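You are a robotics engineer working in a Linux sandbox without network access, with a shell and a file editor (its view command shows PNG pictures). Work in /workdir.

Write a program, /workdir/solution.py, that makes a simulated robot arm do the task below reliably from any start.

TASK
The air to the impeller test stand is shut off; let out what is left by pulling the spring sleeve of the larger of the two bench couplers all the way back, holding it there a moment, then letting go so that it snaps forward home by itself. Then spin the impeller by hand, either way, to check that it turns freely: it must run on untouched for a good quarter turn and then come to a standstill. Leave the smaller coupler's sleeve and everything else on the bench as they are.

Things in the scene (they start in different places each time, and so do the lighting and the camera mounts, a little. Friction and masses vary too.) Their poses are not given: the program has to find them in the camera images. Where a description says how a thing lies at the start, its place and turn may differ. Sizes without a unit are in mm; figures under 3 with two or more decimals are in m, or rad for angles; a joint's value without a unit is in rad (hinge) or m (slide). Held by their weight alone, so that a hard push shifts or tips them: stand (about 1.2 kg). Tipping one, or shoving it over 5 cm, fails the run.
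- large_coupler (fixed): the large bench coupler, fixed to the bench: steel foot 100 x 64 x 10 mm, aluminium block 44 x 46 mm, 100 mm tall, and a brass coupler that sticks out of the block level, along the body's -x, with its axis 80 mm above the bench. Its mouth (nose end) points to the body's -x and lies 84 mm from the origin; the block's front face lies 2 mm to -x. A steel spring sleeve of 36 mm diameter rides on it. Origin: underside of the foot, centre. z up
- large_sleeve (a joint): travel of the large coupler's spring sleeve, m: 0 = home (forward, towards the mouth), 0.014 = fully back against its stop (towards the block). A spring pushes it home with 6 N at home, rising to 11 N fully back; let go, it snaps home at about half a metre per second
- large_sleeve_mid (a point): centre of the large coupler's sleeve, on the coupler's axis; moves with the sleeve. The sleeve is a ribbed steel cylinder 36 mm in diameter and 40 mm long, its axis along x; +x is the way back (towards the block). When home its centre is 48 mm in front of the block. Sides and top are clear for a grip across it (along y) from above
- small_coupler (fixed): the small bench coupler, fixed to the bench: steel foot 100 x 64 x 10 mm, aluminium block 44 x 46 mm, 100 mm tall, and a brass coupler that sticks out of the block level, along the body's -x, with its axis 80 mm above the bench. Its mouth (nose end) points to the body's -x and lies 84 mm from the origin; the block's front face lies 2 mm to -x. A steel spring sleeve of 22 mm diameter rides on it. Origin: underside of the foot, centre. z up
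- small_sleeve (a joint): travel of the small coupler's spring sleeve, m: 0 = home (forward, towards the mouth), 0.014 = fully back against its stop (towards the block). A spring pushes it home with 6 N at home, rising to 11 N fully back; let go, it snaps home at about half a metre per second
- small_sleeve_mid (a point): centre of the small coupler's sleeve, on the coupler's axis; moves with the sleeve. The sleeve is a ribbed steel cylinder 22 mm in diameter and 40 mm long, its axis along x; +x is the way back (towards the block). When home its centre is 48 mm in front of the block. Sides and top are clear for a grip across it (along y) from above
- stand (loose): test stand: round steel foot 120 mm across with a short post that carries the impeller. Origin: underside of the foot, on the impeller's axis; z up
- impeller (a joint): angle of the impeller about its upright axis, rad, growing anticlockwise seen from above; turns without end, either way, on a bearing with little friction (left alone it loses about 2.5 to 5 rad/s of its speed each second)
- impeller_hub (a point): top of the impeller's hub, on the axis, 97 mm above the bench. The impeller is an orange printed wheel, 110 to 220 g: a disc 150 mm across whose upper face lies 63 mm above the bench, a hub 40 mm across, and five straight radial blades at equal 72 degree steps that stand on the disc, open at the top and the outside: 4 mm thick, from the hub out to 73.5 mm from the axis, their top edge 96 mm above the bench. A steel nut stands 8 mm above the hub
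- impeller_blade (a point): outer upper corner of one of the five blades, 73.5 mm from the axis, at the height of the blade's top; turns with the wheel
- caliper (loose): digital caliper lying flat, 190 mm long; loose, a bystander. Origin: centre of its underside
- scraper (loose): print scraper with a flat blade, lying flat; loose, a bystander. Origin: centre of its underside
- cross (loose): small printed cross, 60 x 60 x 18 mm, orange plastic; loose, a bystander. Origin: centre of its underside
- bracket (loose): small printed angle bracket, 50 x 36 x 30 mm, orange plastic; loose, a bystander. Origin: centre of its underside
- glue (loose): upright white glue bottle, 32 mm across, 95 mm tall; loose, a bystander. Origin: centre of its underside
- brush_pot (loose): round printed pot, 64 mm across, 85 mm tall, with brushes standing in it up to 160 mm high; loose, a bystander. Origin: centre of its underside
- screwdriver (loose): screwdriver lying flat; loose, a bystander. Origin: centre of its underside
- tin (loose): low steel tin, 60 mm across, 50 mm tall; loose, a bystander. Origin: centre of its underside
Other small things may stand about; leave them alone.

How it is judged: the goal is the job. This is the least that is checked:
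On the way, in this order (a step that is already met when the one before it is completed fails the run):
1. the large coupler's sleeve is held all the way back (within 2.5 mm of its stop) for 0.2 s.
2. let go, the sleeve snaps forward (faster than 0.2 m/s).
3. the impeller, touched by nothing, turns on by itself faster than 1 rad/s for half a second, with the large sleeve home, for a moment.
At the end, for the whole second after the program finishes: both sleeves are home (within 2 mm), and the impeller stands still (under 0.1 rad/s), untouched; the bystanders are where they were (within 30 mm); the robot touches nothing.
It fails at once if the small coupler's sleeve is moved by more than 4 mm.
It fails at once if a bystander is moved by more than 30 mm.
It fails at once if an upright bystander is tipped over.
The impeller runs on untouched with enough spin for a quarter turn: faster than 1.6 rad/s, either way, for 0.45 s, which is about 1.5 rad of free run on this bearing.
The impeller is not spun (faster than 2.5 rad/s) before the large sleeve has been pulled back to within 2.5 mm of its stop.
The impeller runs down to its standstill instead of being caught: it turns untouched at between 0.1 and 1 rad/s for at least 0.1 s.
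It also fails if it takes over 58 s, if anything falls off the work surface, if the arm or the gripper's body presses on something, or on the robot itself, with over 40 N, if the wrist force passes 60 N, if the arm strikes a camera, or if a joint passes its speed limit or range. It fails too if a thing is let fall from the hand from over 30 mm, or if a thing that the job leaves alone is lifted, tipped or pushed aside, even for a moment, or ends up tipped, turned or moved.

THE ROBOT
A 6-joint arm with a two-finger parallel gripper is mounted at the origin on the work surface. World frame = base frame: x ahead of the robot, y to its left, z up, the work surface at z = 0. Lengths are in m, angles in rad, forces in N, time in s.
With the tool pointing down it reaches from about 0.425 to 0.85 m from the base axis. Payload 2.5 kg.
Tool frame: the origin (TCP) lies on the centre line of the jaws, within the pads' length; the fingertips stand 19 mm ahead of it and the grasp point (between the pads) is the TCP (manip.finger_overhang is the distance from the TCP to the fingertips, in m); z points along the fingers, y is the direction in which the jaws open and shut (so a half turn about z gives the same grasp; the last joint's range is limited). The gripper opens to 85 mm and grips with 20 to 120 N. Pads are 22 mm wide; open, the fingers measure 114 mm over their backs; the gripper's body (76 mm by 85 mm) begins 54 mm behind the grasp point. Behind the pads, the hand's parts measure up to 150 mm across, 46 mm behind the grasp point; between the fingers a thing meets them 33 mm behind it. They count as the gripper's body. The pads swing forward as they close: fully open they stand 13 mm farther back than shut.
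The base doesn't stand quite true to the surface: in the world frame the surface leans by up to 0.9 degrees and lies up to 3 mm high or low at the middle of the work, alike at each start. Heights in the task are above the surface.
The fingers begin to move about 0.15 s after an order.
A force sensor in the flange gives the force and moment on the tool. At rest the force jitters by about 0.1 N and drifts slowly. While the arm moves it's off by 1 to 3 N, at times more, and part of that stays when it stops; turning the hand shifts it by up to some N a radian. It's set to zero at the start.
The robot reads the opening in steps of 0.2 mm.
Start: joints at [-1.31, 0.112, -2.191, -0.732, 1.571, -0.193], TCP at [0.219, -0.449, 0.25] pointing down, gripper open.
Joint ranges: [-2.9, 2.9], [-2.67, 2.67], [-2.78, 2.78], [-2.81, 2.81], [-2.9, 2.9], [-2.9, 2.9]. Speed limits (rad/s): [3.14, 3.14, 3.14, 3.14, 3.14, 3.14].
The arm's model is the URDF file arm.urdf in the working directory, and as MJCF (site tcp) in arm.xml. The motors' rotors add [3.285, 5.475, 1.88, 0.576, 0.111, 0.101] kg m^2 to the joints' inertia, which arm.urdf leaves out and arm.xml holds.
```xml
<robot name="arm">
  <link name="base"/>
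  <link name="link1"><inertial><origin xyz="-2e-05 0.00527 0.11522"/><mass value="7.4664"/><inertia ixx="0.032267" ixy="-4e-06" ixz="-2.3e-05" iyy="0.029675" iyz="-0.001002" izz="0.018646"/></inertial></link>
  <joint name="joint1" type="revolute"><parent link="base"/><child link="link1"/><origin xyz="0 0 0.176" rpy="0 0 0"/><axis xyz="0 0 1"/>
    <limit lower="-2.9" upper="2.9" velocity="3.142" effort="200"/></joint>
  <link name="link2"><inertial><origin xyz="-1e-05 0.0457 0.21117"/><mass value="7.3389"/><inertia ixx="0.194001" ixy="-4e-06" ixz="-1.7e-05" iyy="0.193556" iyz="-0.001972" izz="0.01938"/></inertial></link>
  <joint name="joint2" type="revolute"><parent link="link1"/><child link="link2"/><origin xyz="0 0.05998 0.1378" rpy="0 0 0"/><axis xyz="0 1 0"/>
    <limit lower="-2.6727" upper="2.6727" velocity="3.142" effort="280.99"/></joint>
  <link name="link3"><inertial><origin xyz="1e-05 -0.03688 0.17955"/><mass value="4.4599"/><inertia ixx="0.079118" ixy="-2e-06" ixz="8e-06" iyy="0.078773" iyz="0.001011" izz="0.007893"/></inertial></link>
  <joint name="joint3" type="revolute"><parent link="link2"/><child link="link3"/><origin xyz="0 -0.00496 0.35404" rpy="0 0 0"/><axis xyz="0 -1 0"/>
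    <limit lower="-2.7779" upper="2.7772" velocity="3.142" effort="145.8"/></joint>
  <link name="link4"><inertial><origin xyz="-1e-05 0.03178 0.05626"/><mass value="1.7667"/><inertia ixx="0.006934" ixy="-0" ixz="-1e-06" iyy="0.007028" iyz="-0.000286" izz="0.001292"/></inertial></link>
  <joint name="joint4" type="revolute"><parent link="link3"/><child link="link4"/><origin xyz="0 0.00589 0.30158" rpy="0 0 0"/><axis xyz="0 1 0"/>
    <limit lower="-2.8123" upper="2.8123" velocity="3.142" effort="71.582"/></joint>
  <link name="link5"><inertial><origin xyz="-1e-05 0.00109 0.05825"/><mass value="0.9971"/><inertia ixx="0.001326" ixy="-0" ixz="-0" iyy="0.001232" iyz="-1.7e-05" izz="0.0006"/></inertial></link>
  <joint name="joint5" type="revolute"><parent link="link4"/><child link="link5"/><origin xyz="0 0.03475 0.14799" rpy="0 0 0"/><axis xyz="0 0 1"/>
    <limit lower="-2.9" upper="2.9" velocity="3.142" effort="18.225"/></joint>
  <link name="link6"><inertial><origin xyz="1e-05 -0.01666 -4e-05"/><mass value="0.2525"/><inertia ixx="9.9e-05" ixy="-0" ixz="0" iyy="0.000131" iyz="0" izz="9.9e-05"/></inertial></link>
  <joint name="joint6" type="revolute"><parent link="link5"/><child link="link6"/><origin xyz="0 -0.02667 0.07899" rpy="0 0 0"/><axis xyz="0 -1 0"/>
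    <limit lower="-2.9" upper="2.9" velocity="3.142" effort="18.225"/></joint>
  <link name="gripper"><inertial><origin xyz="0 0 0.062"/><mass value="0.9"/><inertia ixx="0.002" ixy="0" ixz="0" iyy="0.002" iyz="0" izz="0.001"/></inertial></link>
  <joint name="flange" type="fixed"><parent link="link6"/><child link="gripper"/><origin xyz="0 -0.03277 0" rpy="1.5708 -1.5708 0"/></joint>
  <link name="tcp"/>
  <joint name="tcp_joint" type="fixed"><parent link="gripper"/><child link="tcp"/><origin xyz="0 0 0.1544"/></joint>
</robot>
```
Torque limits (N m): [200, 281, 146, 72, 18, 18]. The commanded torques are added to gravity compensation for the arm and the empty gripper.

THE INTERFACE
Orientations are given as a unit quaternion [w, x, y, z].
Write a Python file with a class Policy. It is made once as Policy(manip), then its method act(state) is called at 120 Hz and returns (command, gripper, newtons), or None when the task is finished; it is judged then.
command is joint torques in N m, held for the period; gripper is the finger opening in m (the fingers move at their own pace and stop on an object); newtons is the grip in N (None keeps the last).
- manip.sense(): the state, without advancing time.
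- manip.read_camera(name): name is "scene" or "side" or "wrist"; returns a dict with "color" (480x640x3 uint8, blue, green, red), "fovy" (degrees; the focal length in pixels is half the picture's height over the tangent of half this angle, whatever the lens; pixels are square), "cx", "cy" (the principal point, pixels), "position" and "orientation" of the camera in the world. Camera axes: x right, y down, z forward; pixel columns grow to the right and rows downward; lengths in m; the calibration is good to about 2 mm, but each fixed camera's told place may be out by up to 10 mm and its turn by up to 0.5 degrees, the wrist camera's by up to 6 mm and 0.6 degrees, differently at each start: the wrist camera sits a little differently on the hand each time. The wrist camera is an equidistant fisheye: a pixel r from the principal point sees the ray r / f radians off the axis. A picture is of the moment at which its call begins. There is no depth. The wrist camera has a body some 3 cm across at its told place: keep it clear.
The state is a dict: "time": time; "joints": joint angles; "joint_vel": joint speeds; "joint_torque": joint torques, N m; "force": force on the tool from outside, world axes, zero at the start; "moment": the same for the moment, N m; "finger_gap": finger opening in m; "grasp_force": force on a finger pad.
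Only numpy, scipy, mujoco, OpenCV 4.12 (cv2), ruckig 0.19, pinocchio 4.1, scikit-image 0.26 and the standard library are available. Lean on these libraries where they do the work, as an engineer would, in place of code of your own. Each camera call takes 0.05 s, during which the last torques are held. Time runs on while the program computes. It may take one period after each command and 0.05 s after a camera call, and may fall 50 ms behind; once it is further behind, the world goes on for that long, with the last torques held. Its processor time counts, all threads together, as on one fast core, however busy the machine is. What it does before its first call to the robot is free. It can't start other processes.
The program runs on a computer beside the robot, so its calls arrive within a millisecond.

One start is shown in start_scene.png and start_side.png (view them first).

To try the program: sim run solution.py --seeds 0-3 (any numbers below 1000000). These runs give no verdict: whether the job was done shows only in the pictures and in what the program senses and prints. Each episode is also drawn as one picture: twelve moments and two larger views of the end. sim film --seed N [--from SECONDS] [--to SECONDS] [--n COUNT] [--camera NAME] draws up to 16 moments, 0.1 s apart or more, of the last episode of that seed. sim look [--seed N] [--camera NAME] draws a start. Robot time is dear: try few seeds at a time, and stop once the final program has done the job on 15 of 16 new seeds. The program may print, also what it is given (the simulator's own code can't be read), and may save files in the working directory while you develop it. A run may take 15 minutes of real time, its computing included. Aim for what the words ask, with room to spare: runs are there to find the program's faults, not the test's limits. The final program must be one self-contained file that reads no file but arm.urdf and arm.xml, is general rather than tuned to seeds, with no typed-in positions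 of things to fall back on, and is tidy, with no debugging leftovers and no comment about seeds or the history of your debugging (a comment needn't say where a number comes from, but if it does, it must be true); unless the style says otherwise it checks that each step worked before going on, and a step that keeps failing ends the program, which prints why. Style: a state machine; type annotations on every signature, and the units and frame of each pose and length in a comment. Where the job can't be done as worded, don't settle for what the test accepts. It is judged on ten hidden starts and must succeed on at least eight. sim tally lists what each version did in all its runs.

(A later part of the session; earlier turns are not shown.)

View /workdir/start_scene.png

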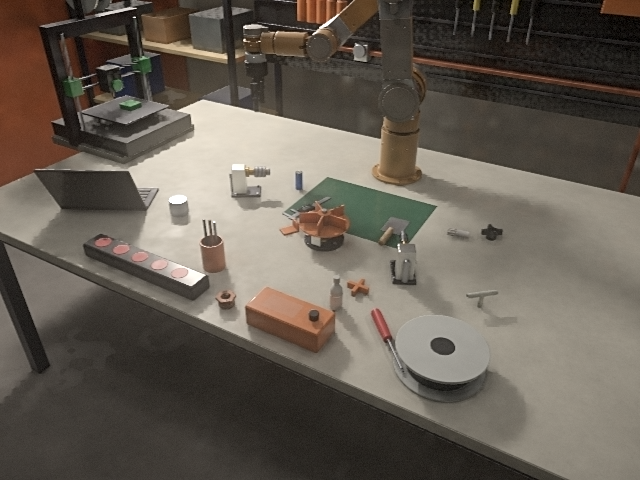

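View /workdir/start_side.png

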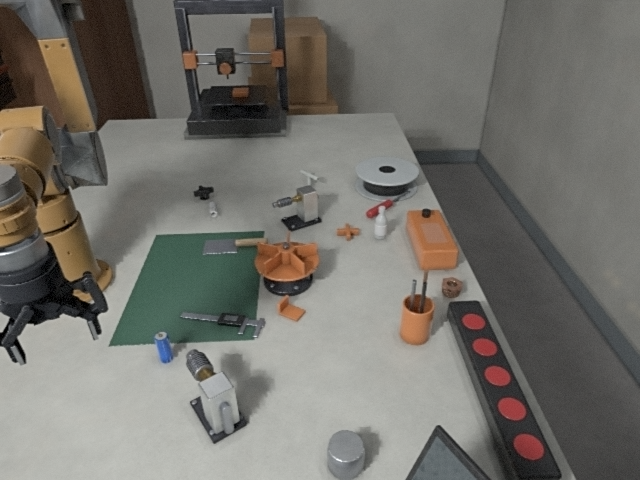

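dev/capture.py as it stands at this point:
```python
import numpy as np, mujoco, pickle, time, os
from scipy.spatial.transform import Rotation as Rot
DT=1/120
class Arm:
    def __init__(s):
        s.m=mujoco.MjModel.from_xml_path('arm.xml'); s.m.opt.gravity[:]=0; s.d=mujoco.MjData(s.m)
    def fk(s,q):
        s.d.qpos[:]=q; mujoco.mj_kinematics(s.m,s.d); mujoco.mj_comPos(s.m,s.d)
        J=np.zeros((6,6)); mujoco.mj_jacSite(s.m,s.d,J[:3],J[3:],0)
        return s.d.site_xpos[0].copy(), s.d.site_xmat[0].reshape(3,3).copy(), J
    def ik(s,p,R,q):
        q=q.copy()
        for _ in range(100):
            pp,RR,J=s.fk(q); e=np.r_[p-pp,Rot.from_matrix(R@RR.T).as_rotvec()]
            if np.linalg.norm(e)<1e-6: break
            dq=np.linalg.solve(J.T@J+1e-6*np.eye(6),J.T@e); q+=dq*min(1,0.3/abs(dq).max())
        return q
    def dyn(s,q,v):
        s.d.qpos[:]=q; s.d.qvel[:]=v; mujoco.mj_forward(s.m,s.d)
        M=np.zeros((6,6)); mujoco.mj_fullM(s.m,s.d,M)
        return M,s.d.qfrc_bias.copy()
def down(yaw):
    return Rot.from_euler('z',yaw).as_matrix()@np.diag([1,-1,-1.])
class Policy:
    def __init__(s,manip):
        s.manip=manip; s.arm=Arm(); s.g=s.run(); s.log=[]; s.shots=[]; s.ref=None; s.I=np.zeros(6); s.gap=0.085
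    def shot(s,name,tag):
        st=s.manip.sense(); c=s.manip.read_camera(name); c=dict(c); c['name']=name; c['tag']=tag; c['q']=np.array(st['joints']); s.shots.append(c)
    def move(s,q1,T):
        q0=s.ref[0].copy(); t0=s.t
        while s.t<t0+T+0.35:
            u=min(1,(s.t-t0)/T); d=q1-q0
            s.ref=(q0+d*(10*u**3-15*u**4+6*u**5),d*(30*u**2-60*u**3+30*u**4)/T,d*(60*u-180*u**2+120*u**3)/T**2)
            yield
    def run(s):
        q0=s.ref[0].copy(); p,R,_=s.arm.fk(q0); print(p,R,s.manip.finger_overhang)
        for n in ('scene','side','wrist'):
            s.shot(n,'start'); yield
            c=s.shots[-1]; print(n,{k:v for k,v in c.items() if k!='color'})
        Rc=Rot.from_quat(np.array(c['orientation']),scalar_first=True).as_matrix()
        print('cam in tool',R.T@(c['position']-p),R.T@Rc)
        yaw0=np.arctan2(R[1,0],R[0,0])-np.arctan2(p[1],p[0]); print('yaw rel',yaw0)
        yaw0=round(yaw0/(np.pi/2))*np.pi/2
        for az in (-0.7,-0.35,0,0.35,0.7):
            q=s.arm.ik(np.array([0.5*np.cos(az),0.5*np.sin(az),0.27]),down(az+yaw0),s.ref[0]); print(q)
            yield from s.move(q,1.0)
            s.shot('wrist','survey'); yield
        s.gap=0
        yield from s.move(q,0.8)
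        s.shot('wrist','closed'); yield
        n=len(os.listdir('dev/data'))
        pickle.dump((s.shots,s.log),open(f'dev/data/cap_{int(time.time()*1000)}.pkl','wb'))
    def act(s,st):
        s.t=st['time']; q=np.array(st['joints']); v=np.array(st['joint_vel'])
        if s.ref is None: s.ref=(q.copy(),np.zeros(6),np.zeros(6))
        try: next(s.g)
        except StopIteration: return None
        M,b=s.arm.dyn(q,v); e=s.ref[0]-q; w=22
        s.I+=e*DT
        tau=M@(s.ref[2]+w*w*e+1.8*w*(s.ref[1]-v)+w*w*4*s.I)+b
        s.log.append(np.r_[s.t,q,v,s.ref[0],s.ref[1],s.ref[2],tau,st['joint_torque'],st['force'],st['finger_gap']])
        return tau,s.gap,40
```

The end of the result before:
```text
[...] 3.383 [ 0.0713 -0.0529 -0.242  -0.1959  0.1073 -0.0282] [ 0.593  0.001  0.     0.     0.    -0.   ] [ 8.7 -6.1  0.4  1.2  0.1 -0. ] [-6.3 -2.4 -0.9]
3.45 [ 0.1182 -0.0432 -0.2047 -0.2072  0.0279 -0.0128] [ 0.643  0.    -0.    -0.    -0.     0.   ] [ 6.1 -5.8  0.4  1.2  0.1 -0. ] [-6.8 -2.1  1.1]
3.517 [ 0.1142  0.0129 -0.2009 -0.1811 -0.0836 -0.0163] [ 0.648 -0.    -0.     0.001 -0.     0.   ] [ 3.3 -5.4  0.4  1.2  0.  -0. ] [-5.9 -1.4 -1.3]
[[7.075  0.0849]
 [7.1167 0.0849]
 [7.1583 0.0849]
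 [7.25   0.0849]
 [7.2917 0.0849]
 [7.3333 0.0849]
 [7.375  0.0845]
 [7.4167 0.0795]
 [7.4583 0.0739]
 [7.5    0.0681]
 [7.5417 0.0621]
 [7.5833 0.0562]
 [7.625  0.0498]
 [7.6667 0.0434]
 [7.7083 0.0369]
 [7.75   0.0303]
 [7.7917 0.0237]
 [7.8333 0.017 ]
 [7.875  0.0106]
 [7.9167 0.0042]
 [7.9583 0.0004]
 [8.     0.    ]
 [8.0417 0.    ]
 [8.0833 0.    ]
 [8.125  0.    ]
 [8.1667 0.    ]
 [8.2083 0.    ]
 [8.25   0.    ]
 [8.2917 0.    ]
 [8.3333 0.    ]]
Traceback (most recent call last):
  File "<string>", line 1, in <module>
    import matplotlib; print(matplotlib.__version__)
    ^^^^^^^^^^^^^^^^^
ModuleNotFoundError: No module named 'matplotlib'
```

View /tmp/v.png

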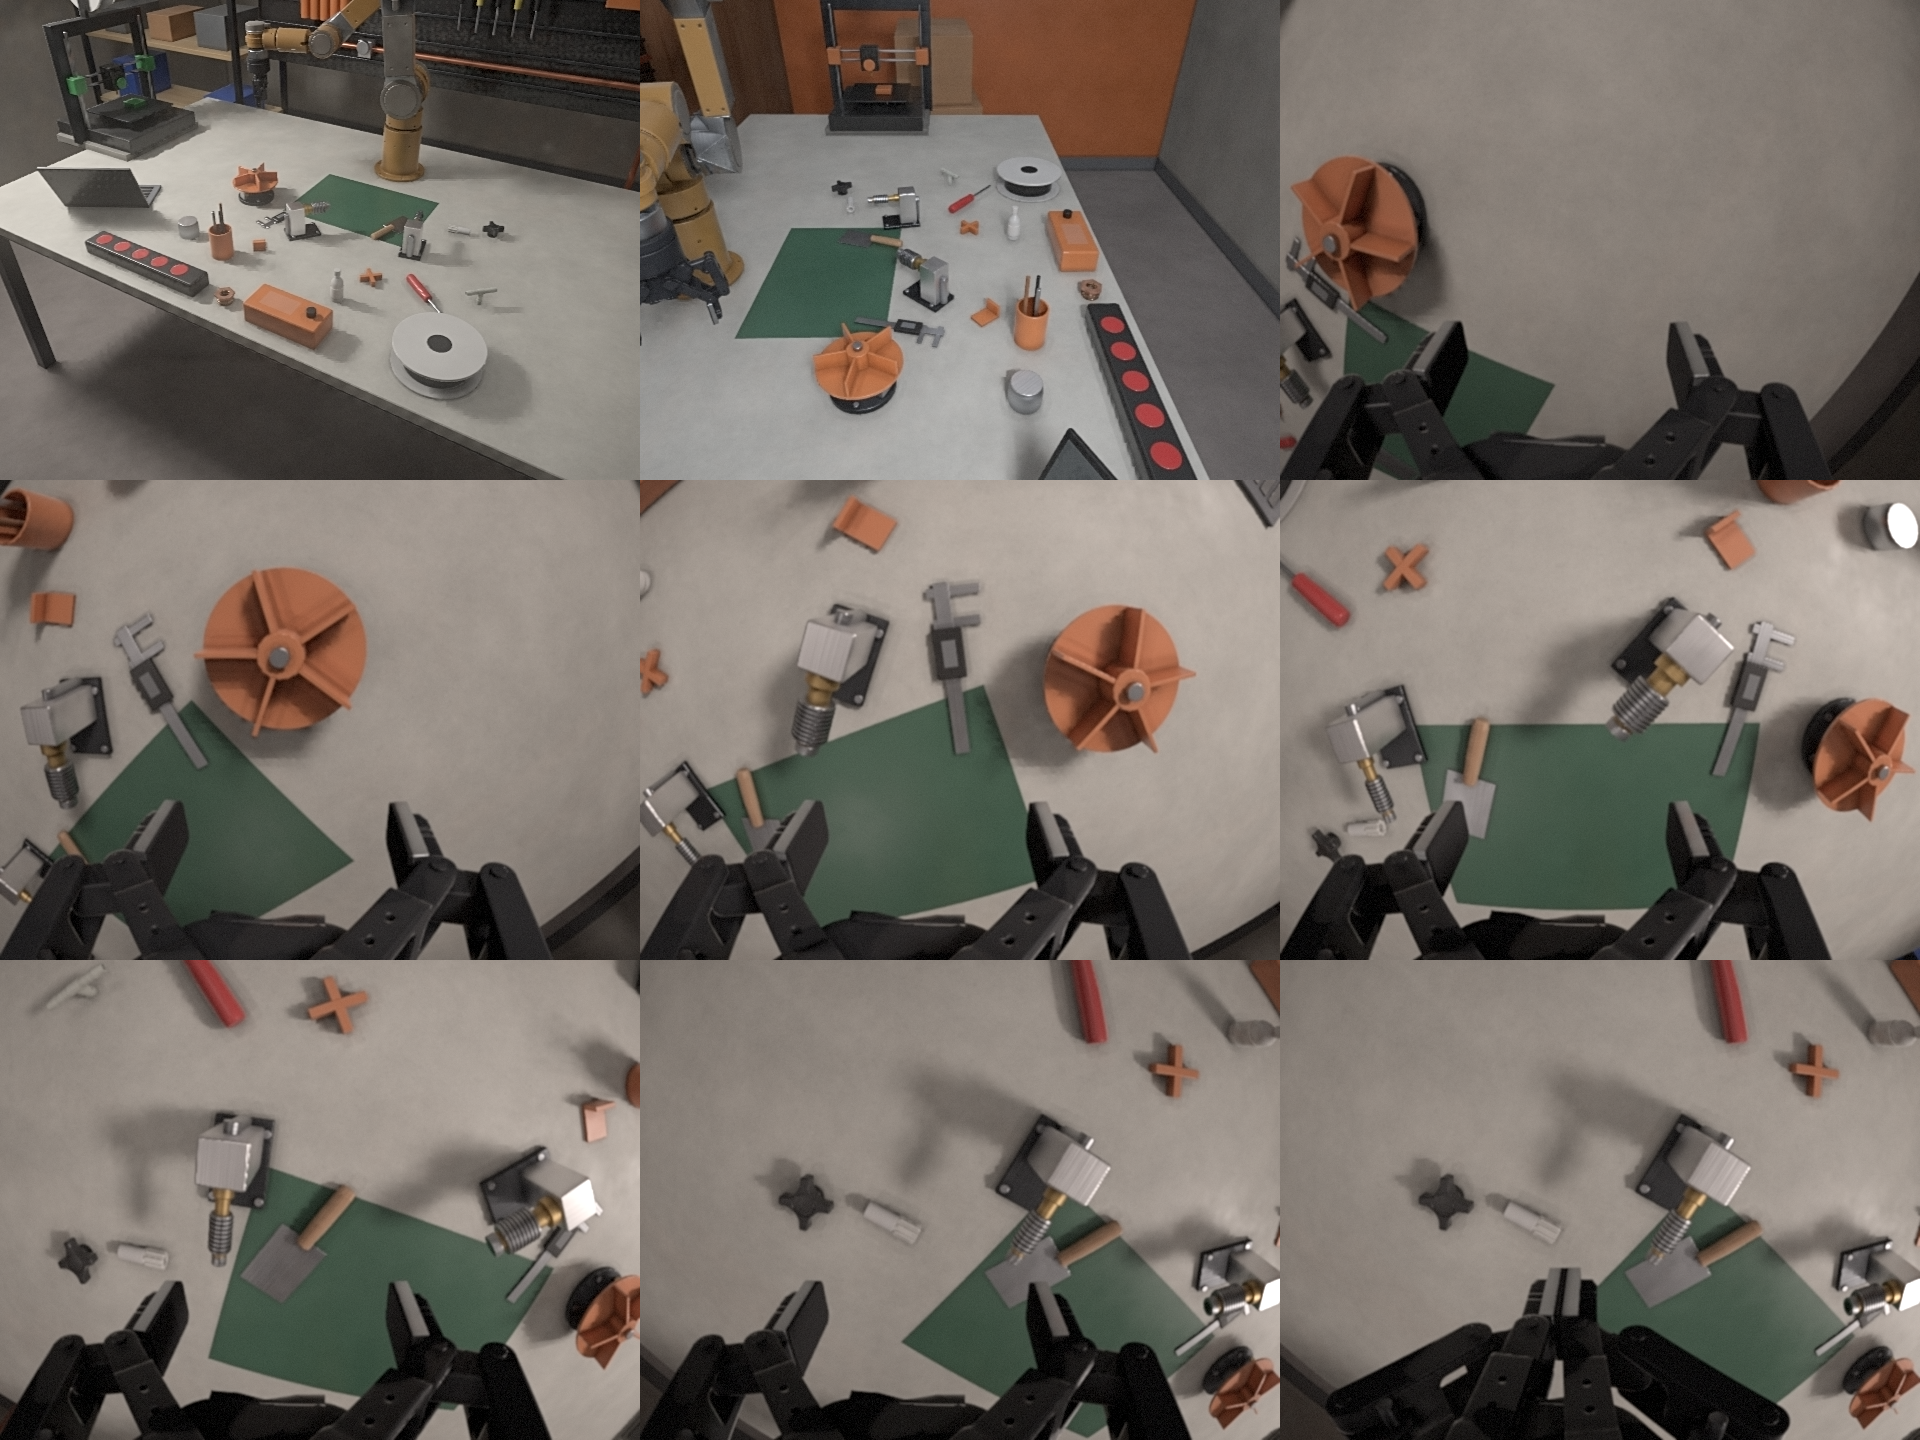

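```bash
cd /workdir; mkdir -p dev/old; mv dev/data/* dev/old/; python3 - <<'EOF'
s=open('dev/capture.py').read()
a=s.index("    def run(s):"); b=s.index("    def act(")
s=s[:a]+'''    def run(s):
        for az in (-0.6,-0.2,0.2,0.6):
            R=Rot.from_euler('z',az).as_matrix()@Rot.from_euler('y',-0.17).as_matrix()@down(0)
            q=s.arm.ik(np.array([0.55*np.cos(az),0.55*np.sin(az),0.29]),R,s.ref[0])
            yield from s.move(q,0.9 if az<-0.5 else 0.7)
            s.shot('wrist','survey'); yield
        f=f'dev/data/cap_{int(time.time()*1000)}.pkl'; print(f)
        pickle.dump((s.shots,s.log),open(f,'wb'))
'''+s[b:]
s=s.replace('w=22','w=30').replace('T+0.35','T+0.2')
open('dev/capture.py','w').write(s)
EOF
sim run dev/capture.py --seeds 1-8 | tee /tmp/out.txt
python3 - <<'EOF'
import re,os,pickle,cv2,numpy as np
t=open('/tmp/out.txt').read()
for sd,f in re.findall(r'seed (\d+): ran.*?(dev/data/cap_\d+.pkl)',t,re.S): os.rename(f,f'dev/data/s{sd}.pkl')
for k in (0,1):
    cv2.imwrite(f'/tmp/v{k}.png',cv2.resize(np.vstack([np.hstack([s['color'] for s in pickle.load(open(f'dev/data/s{i}.pkl','rb'))[0]]) for i in range(1+4*k,5+4*k)]),None,fx=.78,fy=.78,interpolation=cv2.INTER_AREA))
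EOF
```

View /tmp/v0.png

View /tmp/v1.png

```text
seed 1: ran (5.34 s)
  peaks (forces smoothed over 0.04 s; joint_speed as a share of its limit): {'wrist_N': 2.76, 'joint_speed': 0.35}
  printed:
    dev/data/cap_1799218625461.pkl
seed 2: ran (5.34 s)
  peaks (forces smoothed over 0.04 s; joint_speed as a share of its limit): {'wrist_N': 2.76, 'joint_speed': 0.35}
  printed:
    dev/data/cap_1799218625474.pkl
seed 3: ran (5.34 s)
  peaks (forces smoothed over 0.04 s; joint_speed as a share of its limit): {'wrist_N': 2.78, 'joint_speed': 0.35}
  printed:
    dev/data/cap_1799218625455.pkl
seed 4: ran (5.34 s)
  peaks (forces smoothed over 0.04 s; joint_speed as a share of its limit): {'wrist_N': 2.77, 'joint_speed': 0.35}
  printed:
    dev/data/cap_1799218625472.pkl
seed 5: ran (5.34 s)
  peaks (forces smoothed over 0.04 s; joint_speed as a share of its limit): {'wrist_N': 2.77, 'joint_speed': 0.35}
  printed:
    dev/data/cap_1799218630421.pkl
seed 6: ran (5.34 s)
  peaks (forces smoothed over 0.04 s; joint_speed as a share of its limit): {'wrist_N': 2.77, 'joint_speed': 0.35}
  printed:
    dev/data/cap_1799218630418.pkl
seed 7: ran (5.34 s)
  peaks (forces smoothed over 0.04 s; joint_speed as a share of its limit): {'wrist_N': 2.76, 'joint_speed': 0.35}
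  printed:
    dev/data/cap_1799218630431.pkl
seed 8: ran (5.34 s)
  peaks (forces smoothed over 0.04 s; joint_speed as a share of its limit): {'wrist_N': 2.76, 'joint_speed': 0.35}
  printed:
    dev/data/cap_1799218630434.pkl
seed 1 drawn, picture: /workdir/pics/film_10_1.png
seed 2 drawn, picture: /workdir/pics/film_10_2.png
seed 3 drawn, picture: /workdir/pics/film_10_3.png
seed 4 drawn, picture: /workdir/pics/film_10_4.png
seed 5 drawn, picture: /workdir/pics/film_10_5.png
seed 6 drawn, picture: /workdir/pics/film_10_6.png
seed 7 drawn, picture: /workdir/pics/film_10_7.png
seed 8 drawn, picture: /workdir/pics/film_10_8.png
8 run
```

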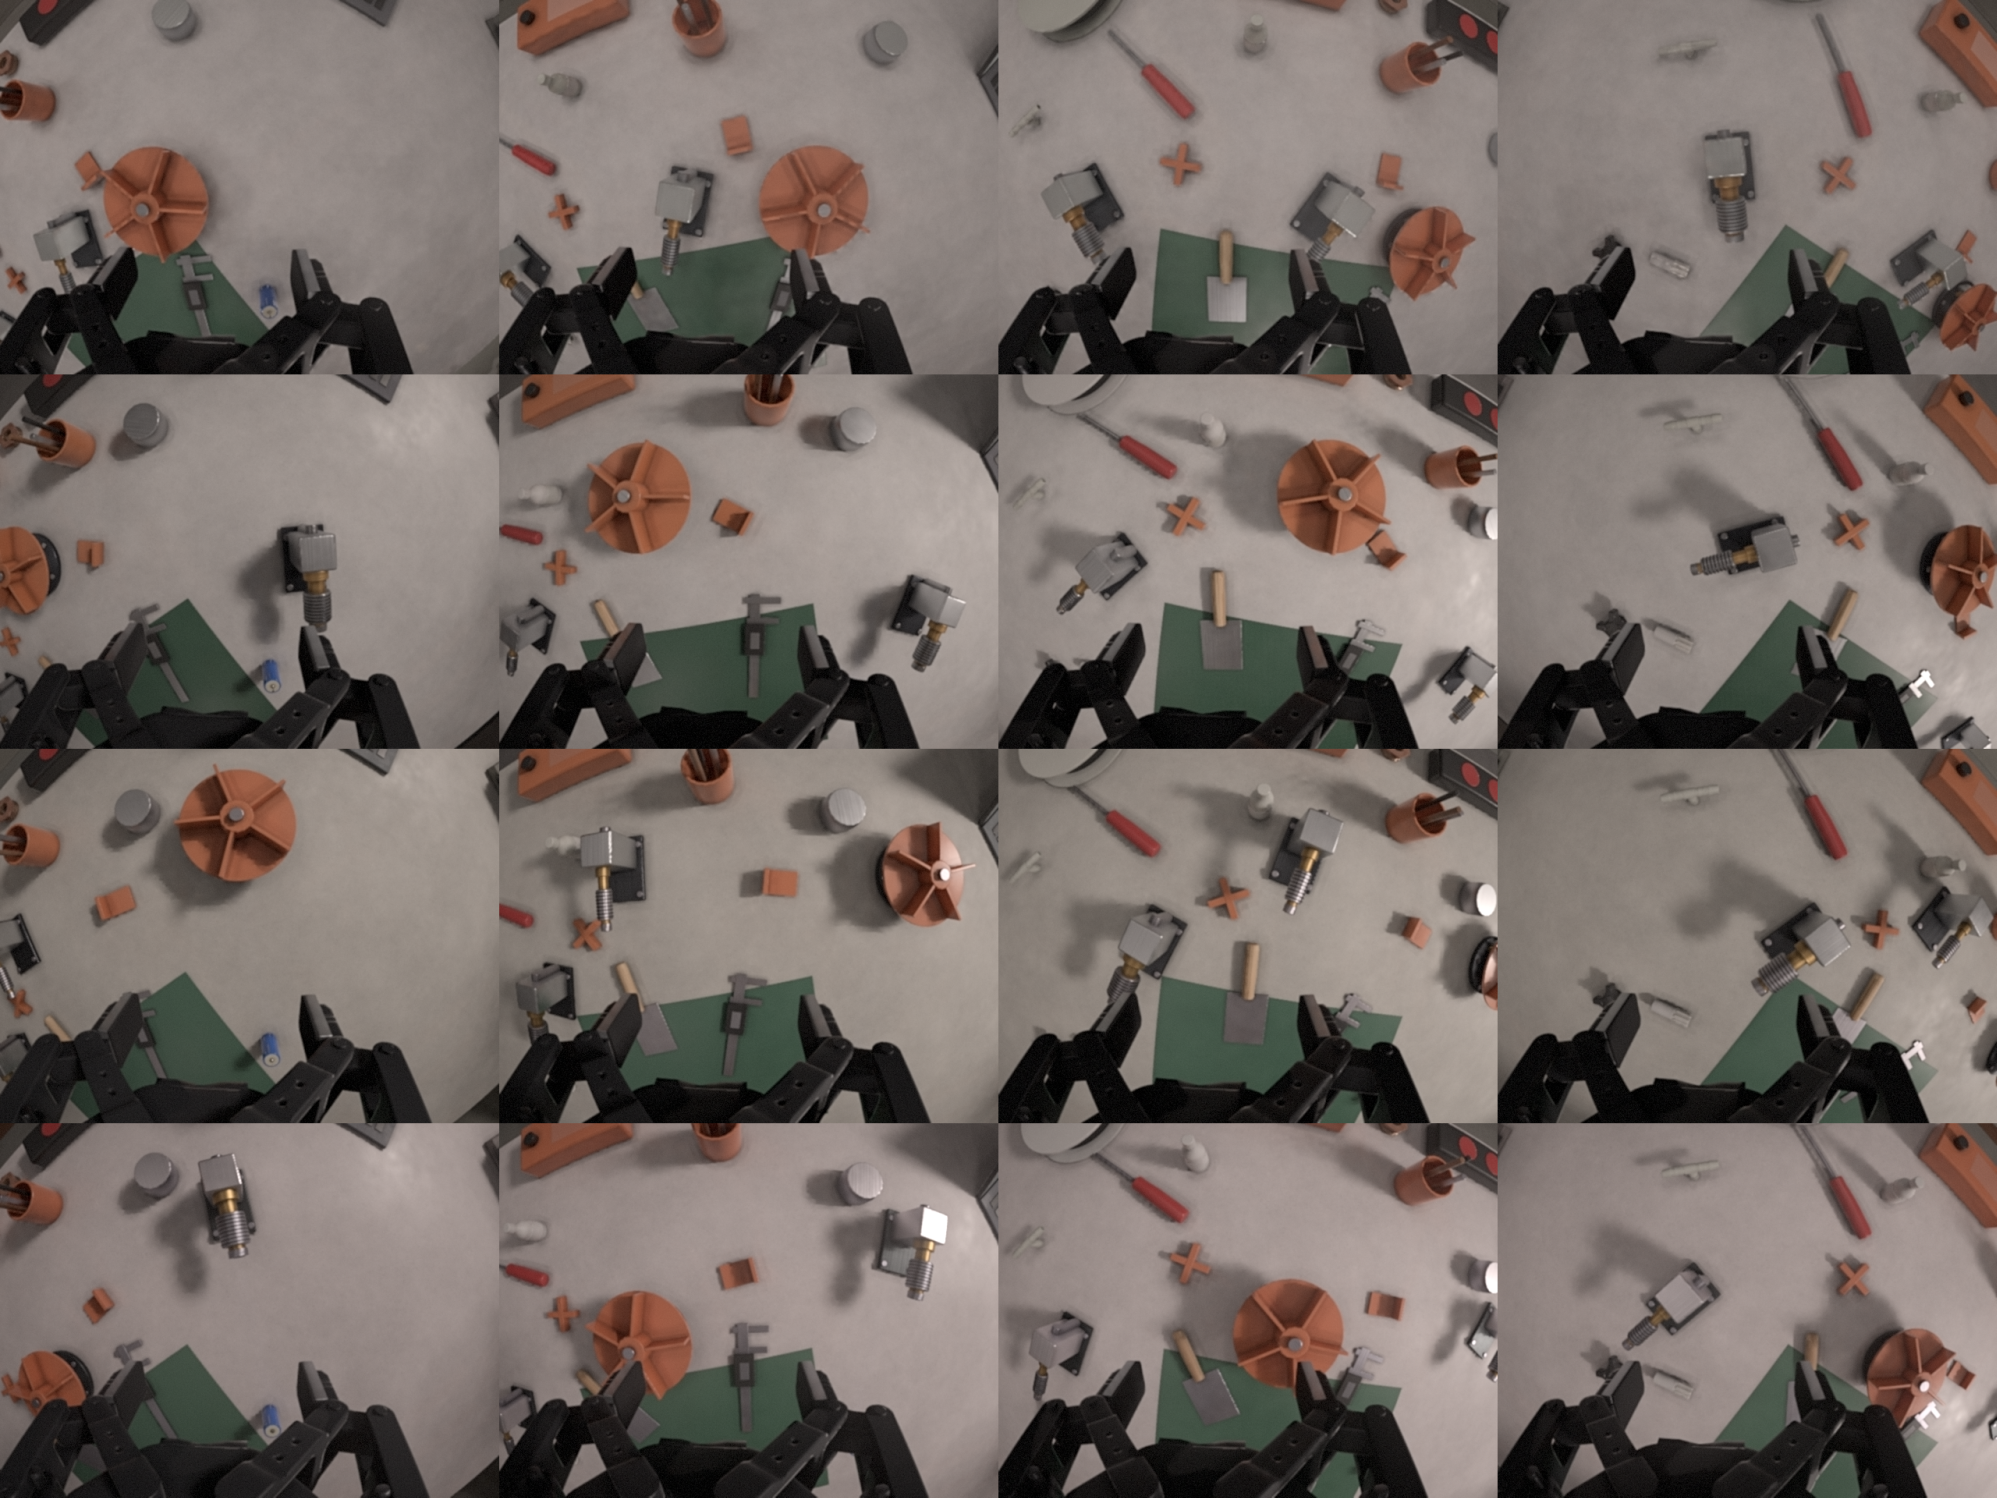

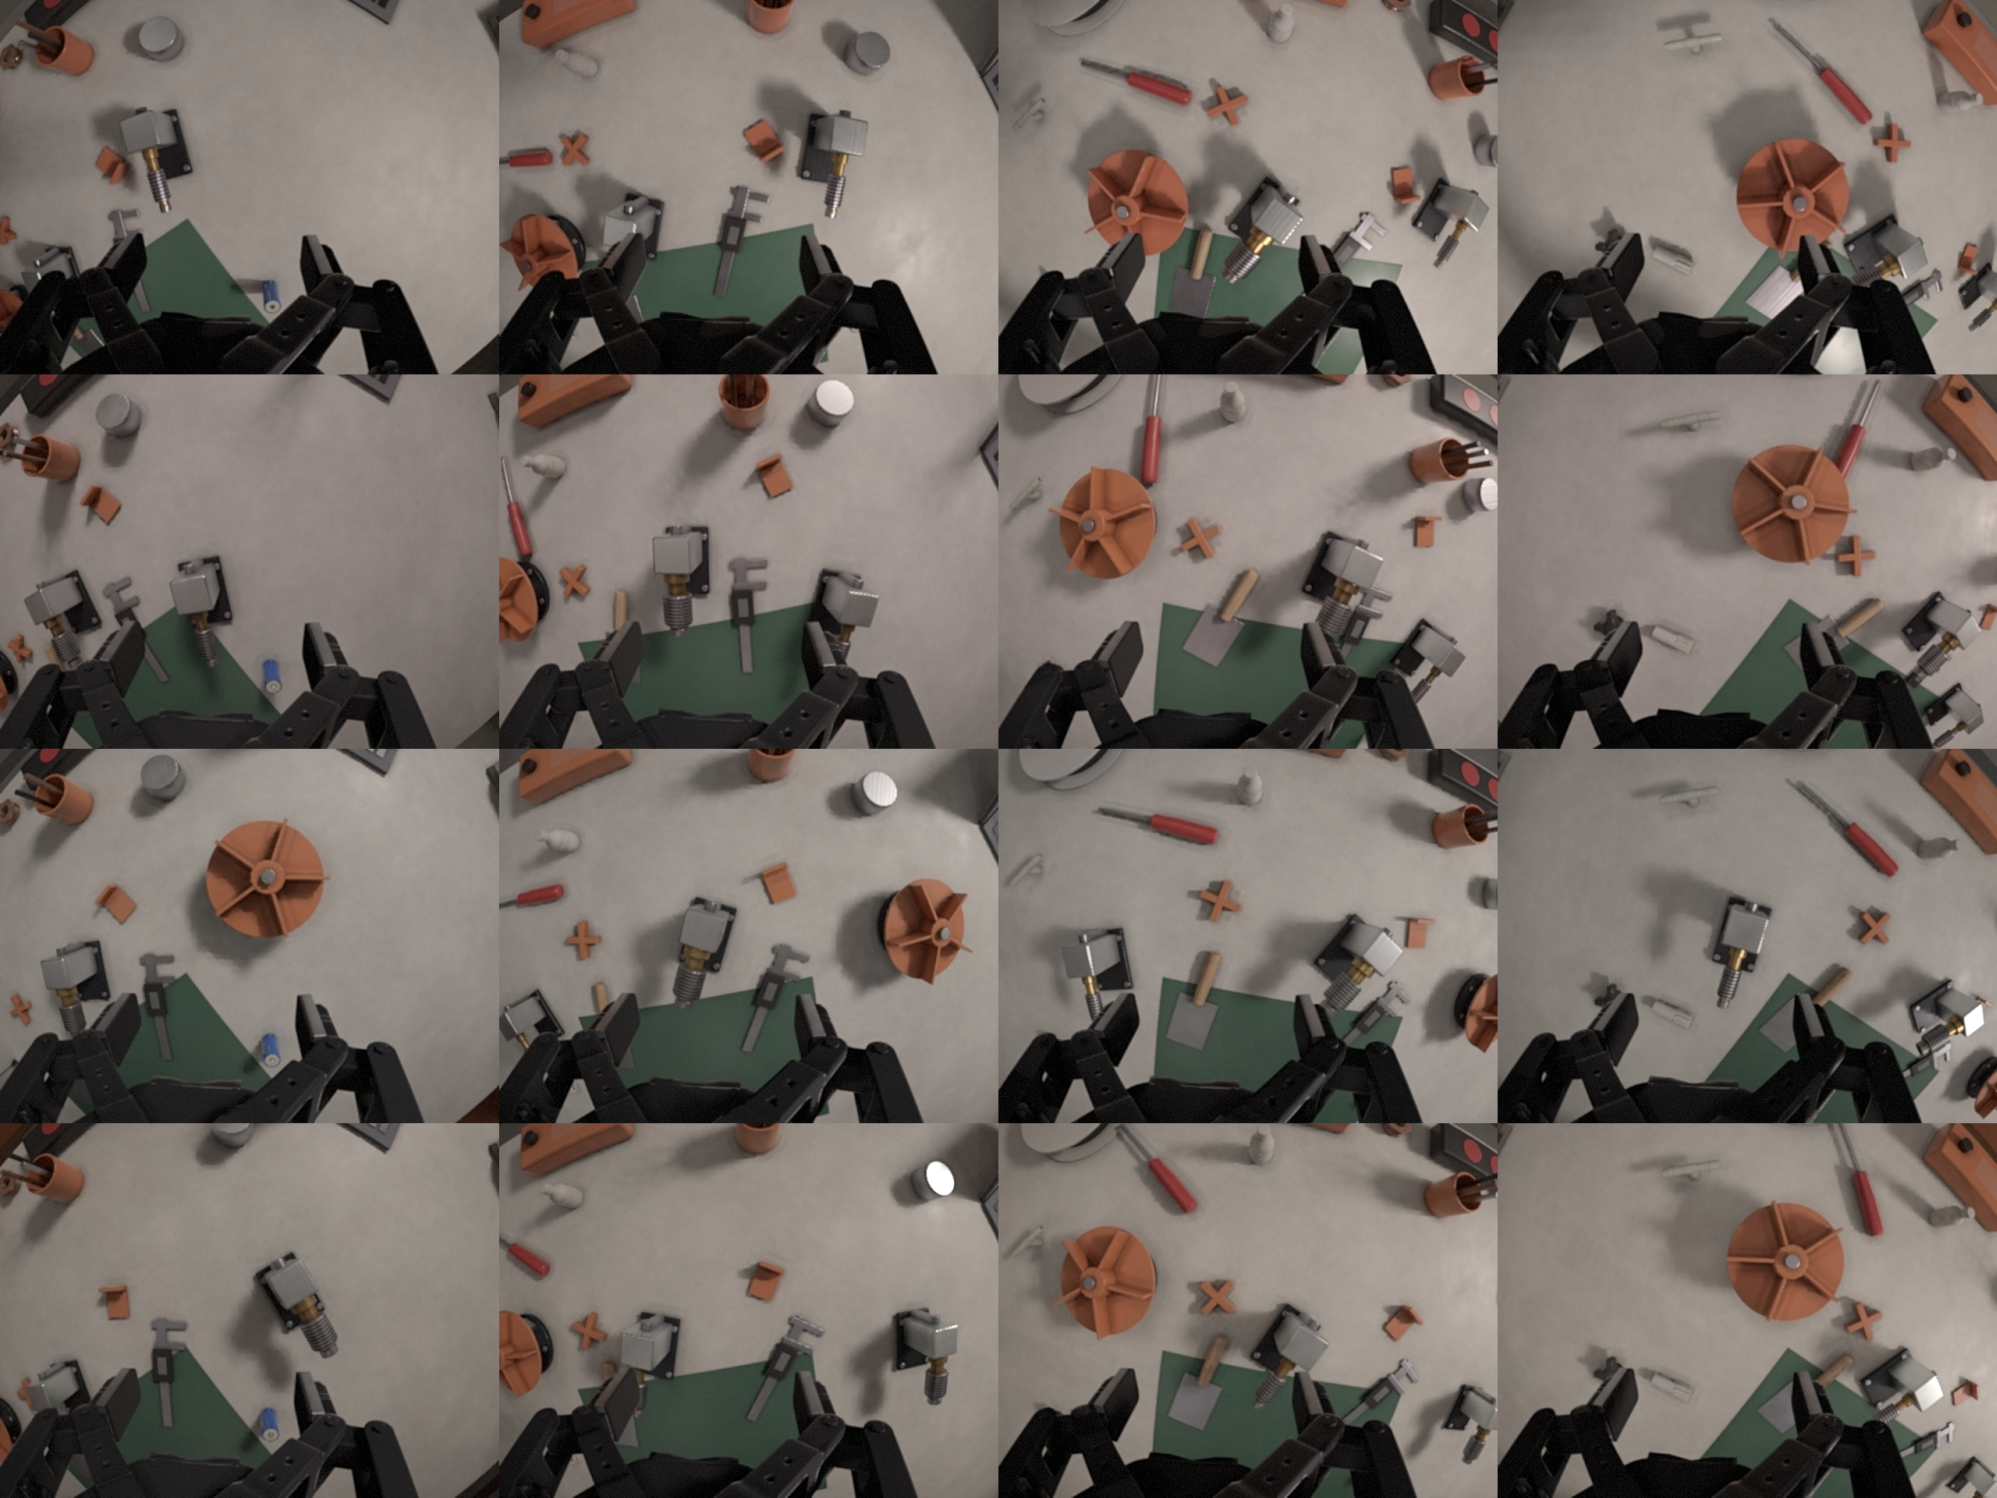

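```bash
cd /workdir; cat > dev/common.py <<'EOF'
import pickle,cv2,numpy as np
from scipy.spatial.transform import Rotation as Rot
def load(i): return pickle.load(open(f'/workdir/dev/data/s{i}.pkl','rb'))[0]
def proj(c,P):
    R=Rot.from_quat(c['orientation'],scalar_first=True).as_matrix(); f=240/np.tan(np.radians(c['fovy'])/2)
    X=(P-c['position'])@R; r=np.hypot(X[...,0],X[...,1]); k=f*np.arctan2(r,X[...,2])/np.maximum(r,1e-9)
    return np.stack([X[...,0]*k+c['cx'],X[...,1]*k+c['cy']],-1)
def rect(c,z,x0=0.35,x1=0.85,y0=-0.55,y1=0.55,res=0.001):
    X,Y=np.meshgrid(np.arange(x1,x0,-res),np.arange(y1,y0,-res),indexing='ij')
    uv=proj(c,np.stack([X,Y,0*X+z],-1)).astype(np.float32)
    return cv2.remap(c['color'],uv,None,cv2.INTER_CUBIC)
EOF
cd dev; python3 - <<'EOF'
from common import *
s=load(1); t=load(6);u=load(3)
crops=[s[3]['color'][150:330,210:390],s[1]['color'][195:375,140:320],t[1]['color'][170:350,140:320],t[2]['color'][180:360,330:510],u[3]['color'][160:340,320:500],u[2]['color'][60:240,290:470]]
big=[cv2.resize(c,None,fx=3.5,fy=3.5,interpolation=cv2.INTER_CUBIC) for c in crops]
cv2.imwrite('/tmp/v0.png',np.vstack([np.hstack(big[:3]),np.hstack(big[3:])]))
out=[]
for i in (1,3,6):
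    row=[]
    for c in load(i)[1:4]:
        im=cv2.GaussianBlur(c['color'],(0,0),1); h=cv2.cvtColor(im,cv2.COLOR_BGR2HSV_FULL)
        hue=h[...,0].astype(float)*360/256
        v=np.zeros_like(im); sat=h[...,1]>90
        v[sat&(hue>8)&(hue<=24)]=(0,0,255); v[sat&(hue>24)&(hue<=29)]=(255,0,255); v[sat&(hue>29)&(hue<60)]=(0,255,255); v[h[...,2]<45]=0
        row.append(cv2.addWeighted(v,.7,im,.5,0))
    out.append(np.hstack(row))
cv2.imwrite('/tmp/v1.png',np.vstack(out))
EOF
```

View /tmp/v0.png

View /tmp/v1.png

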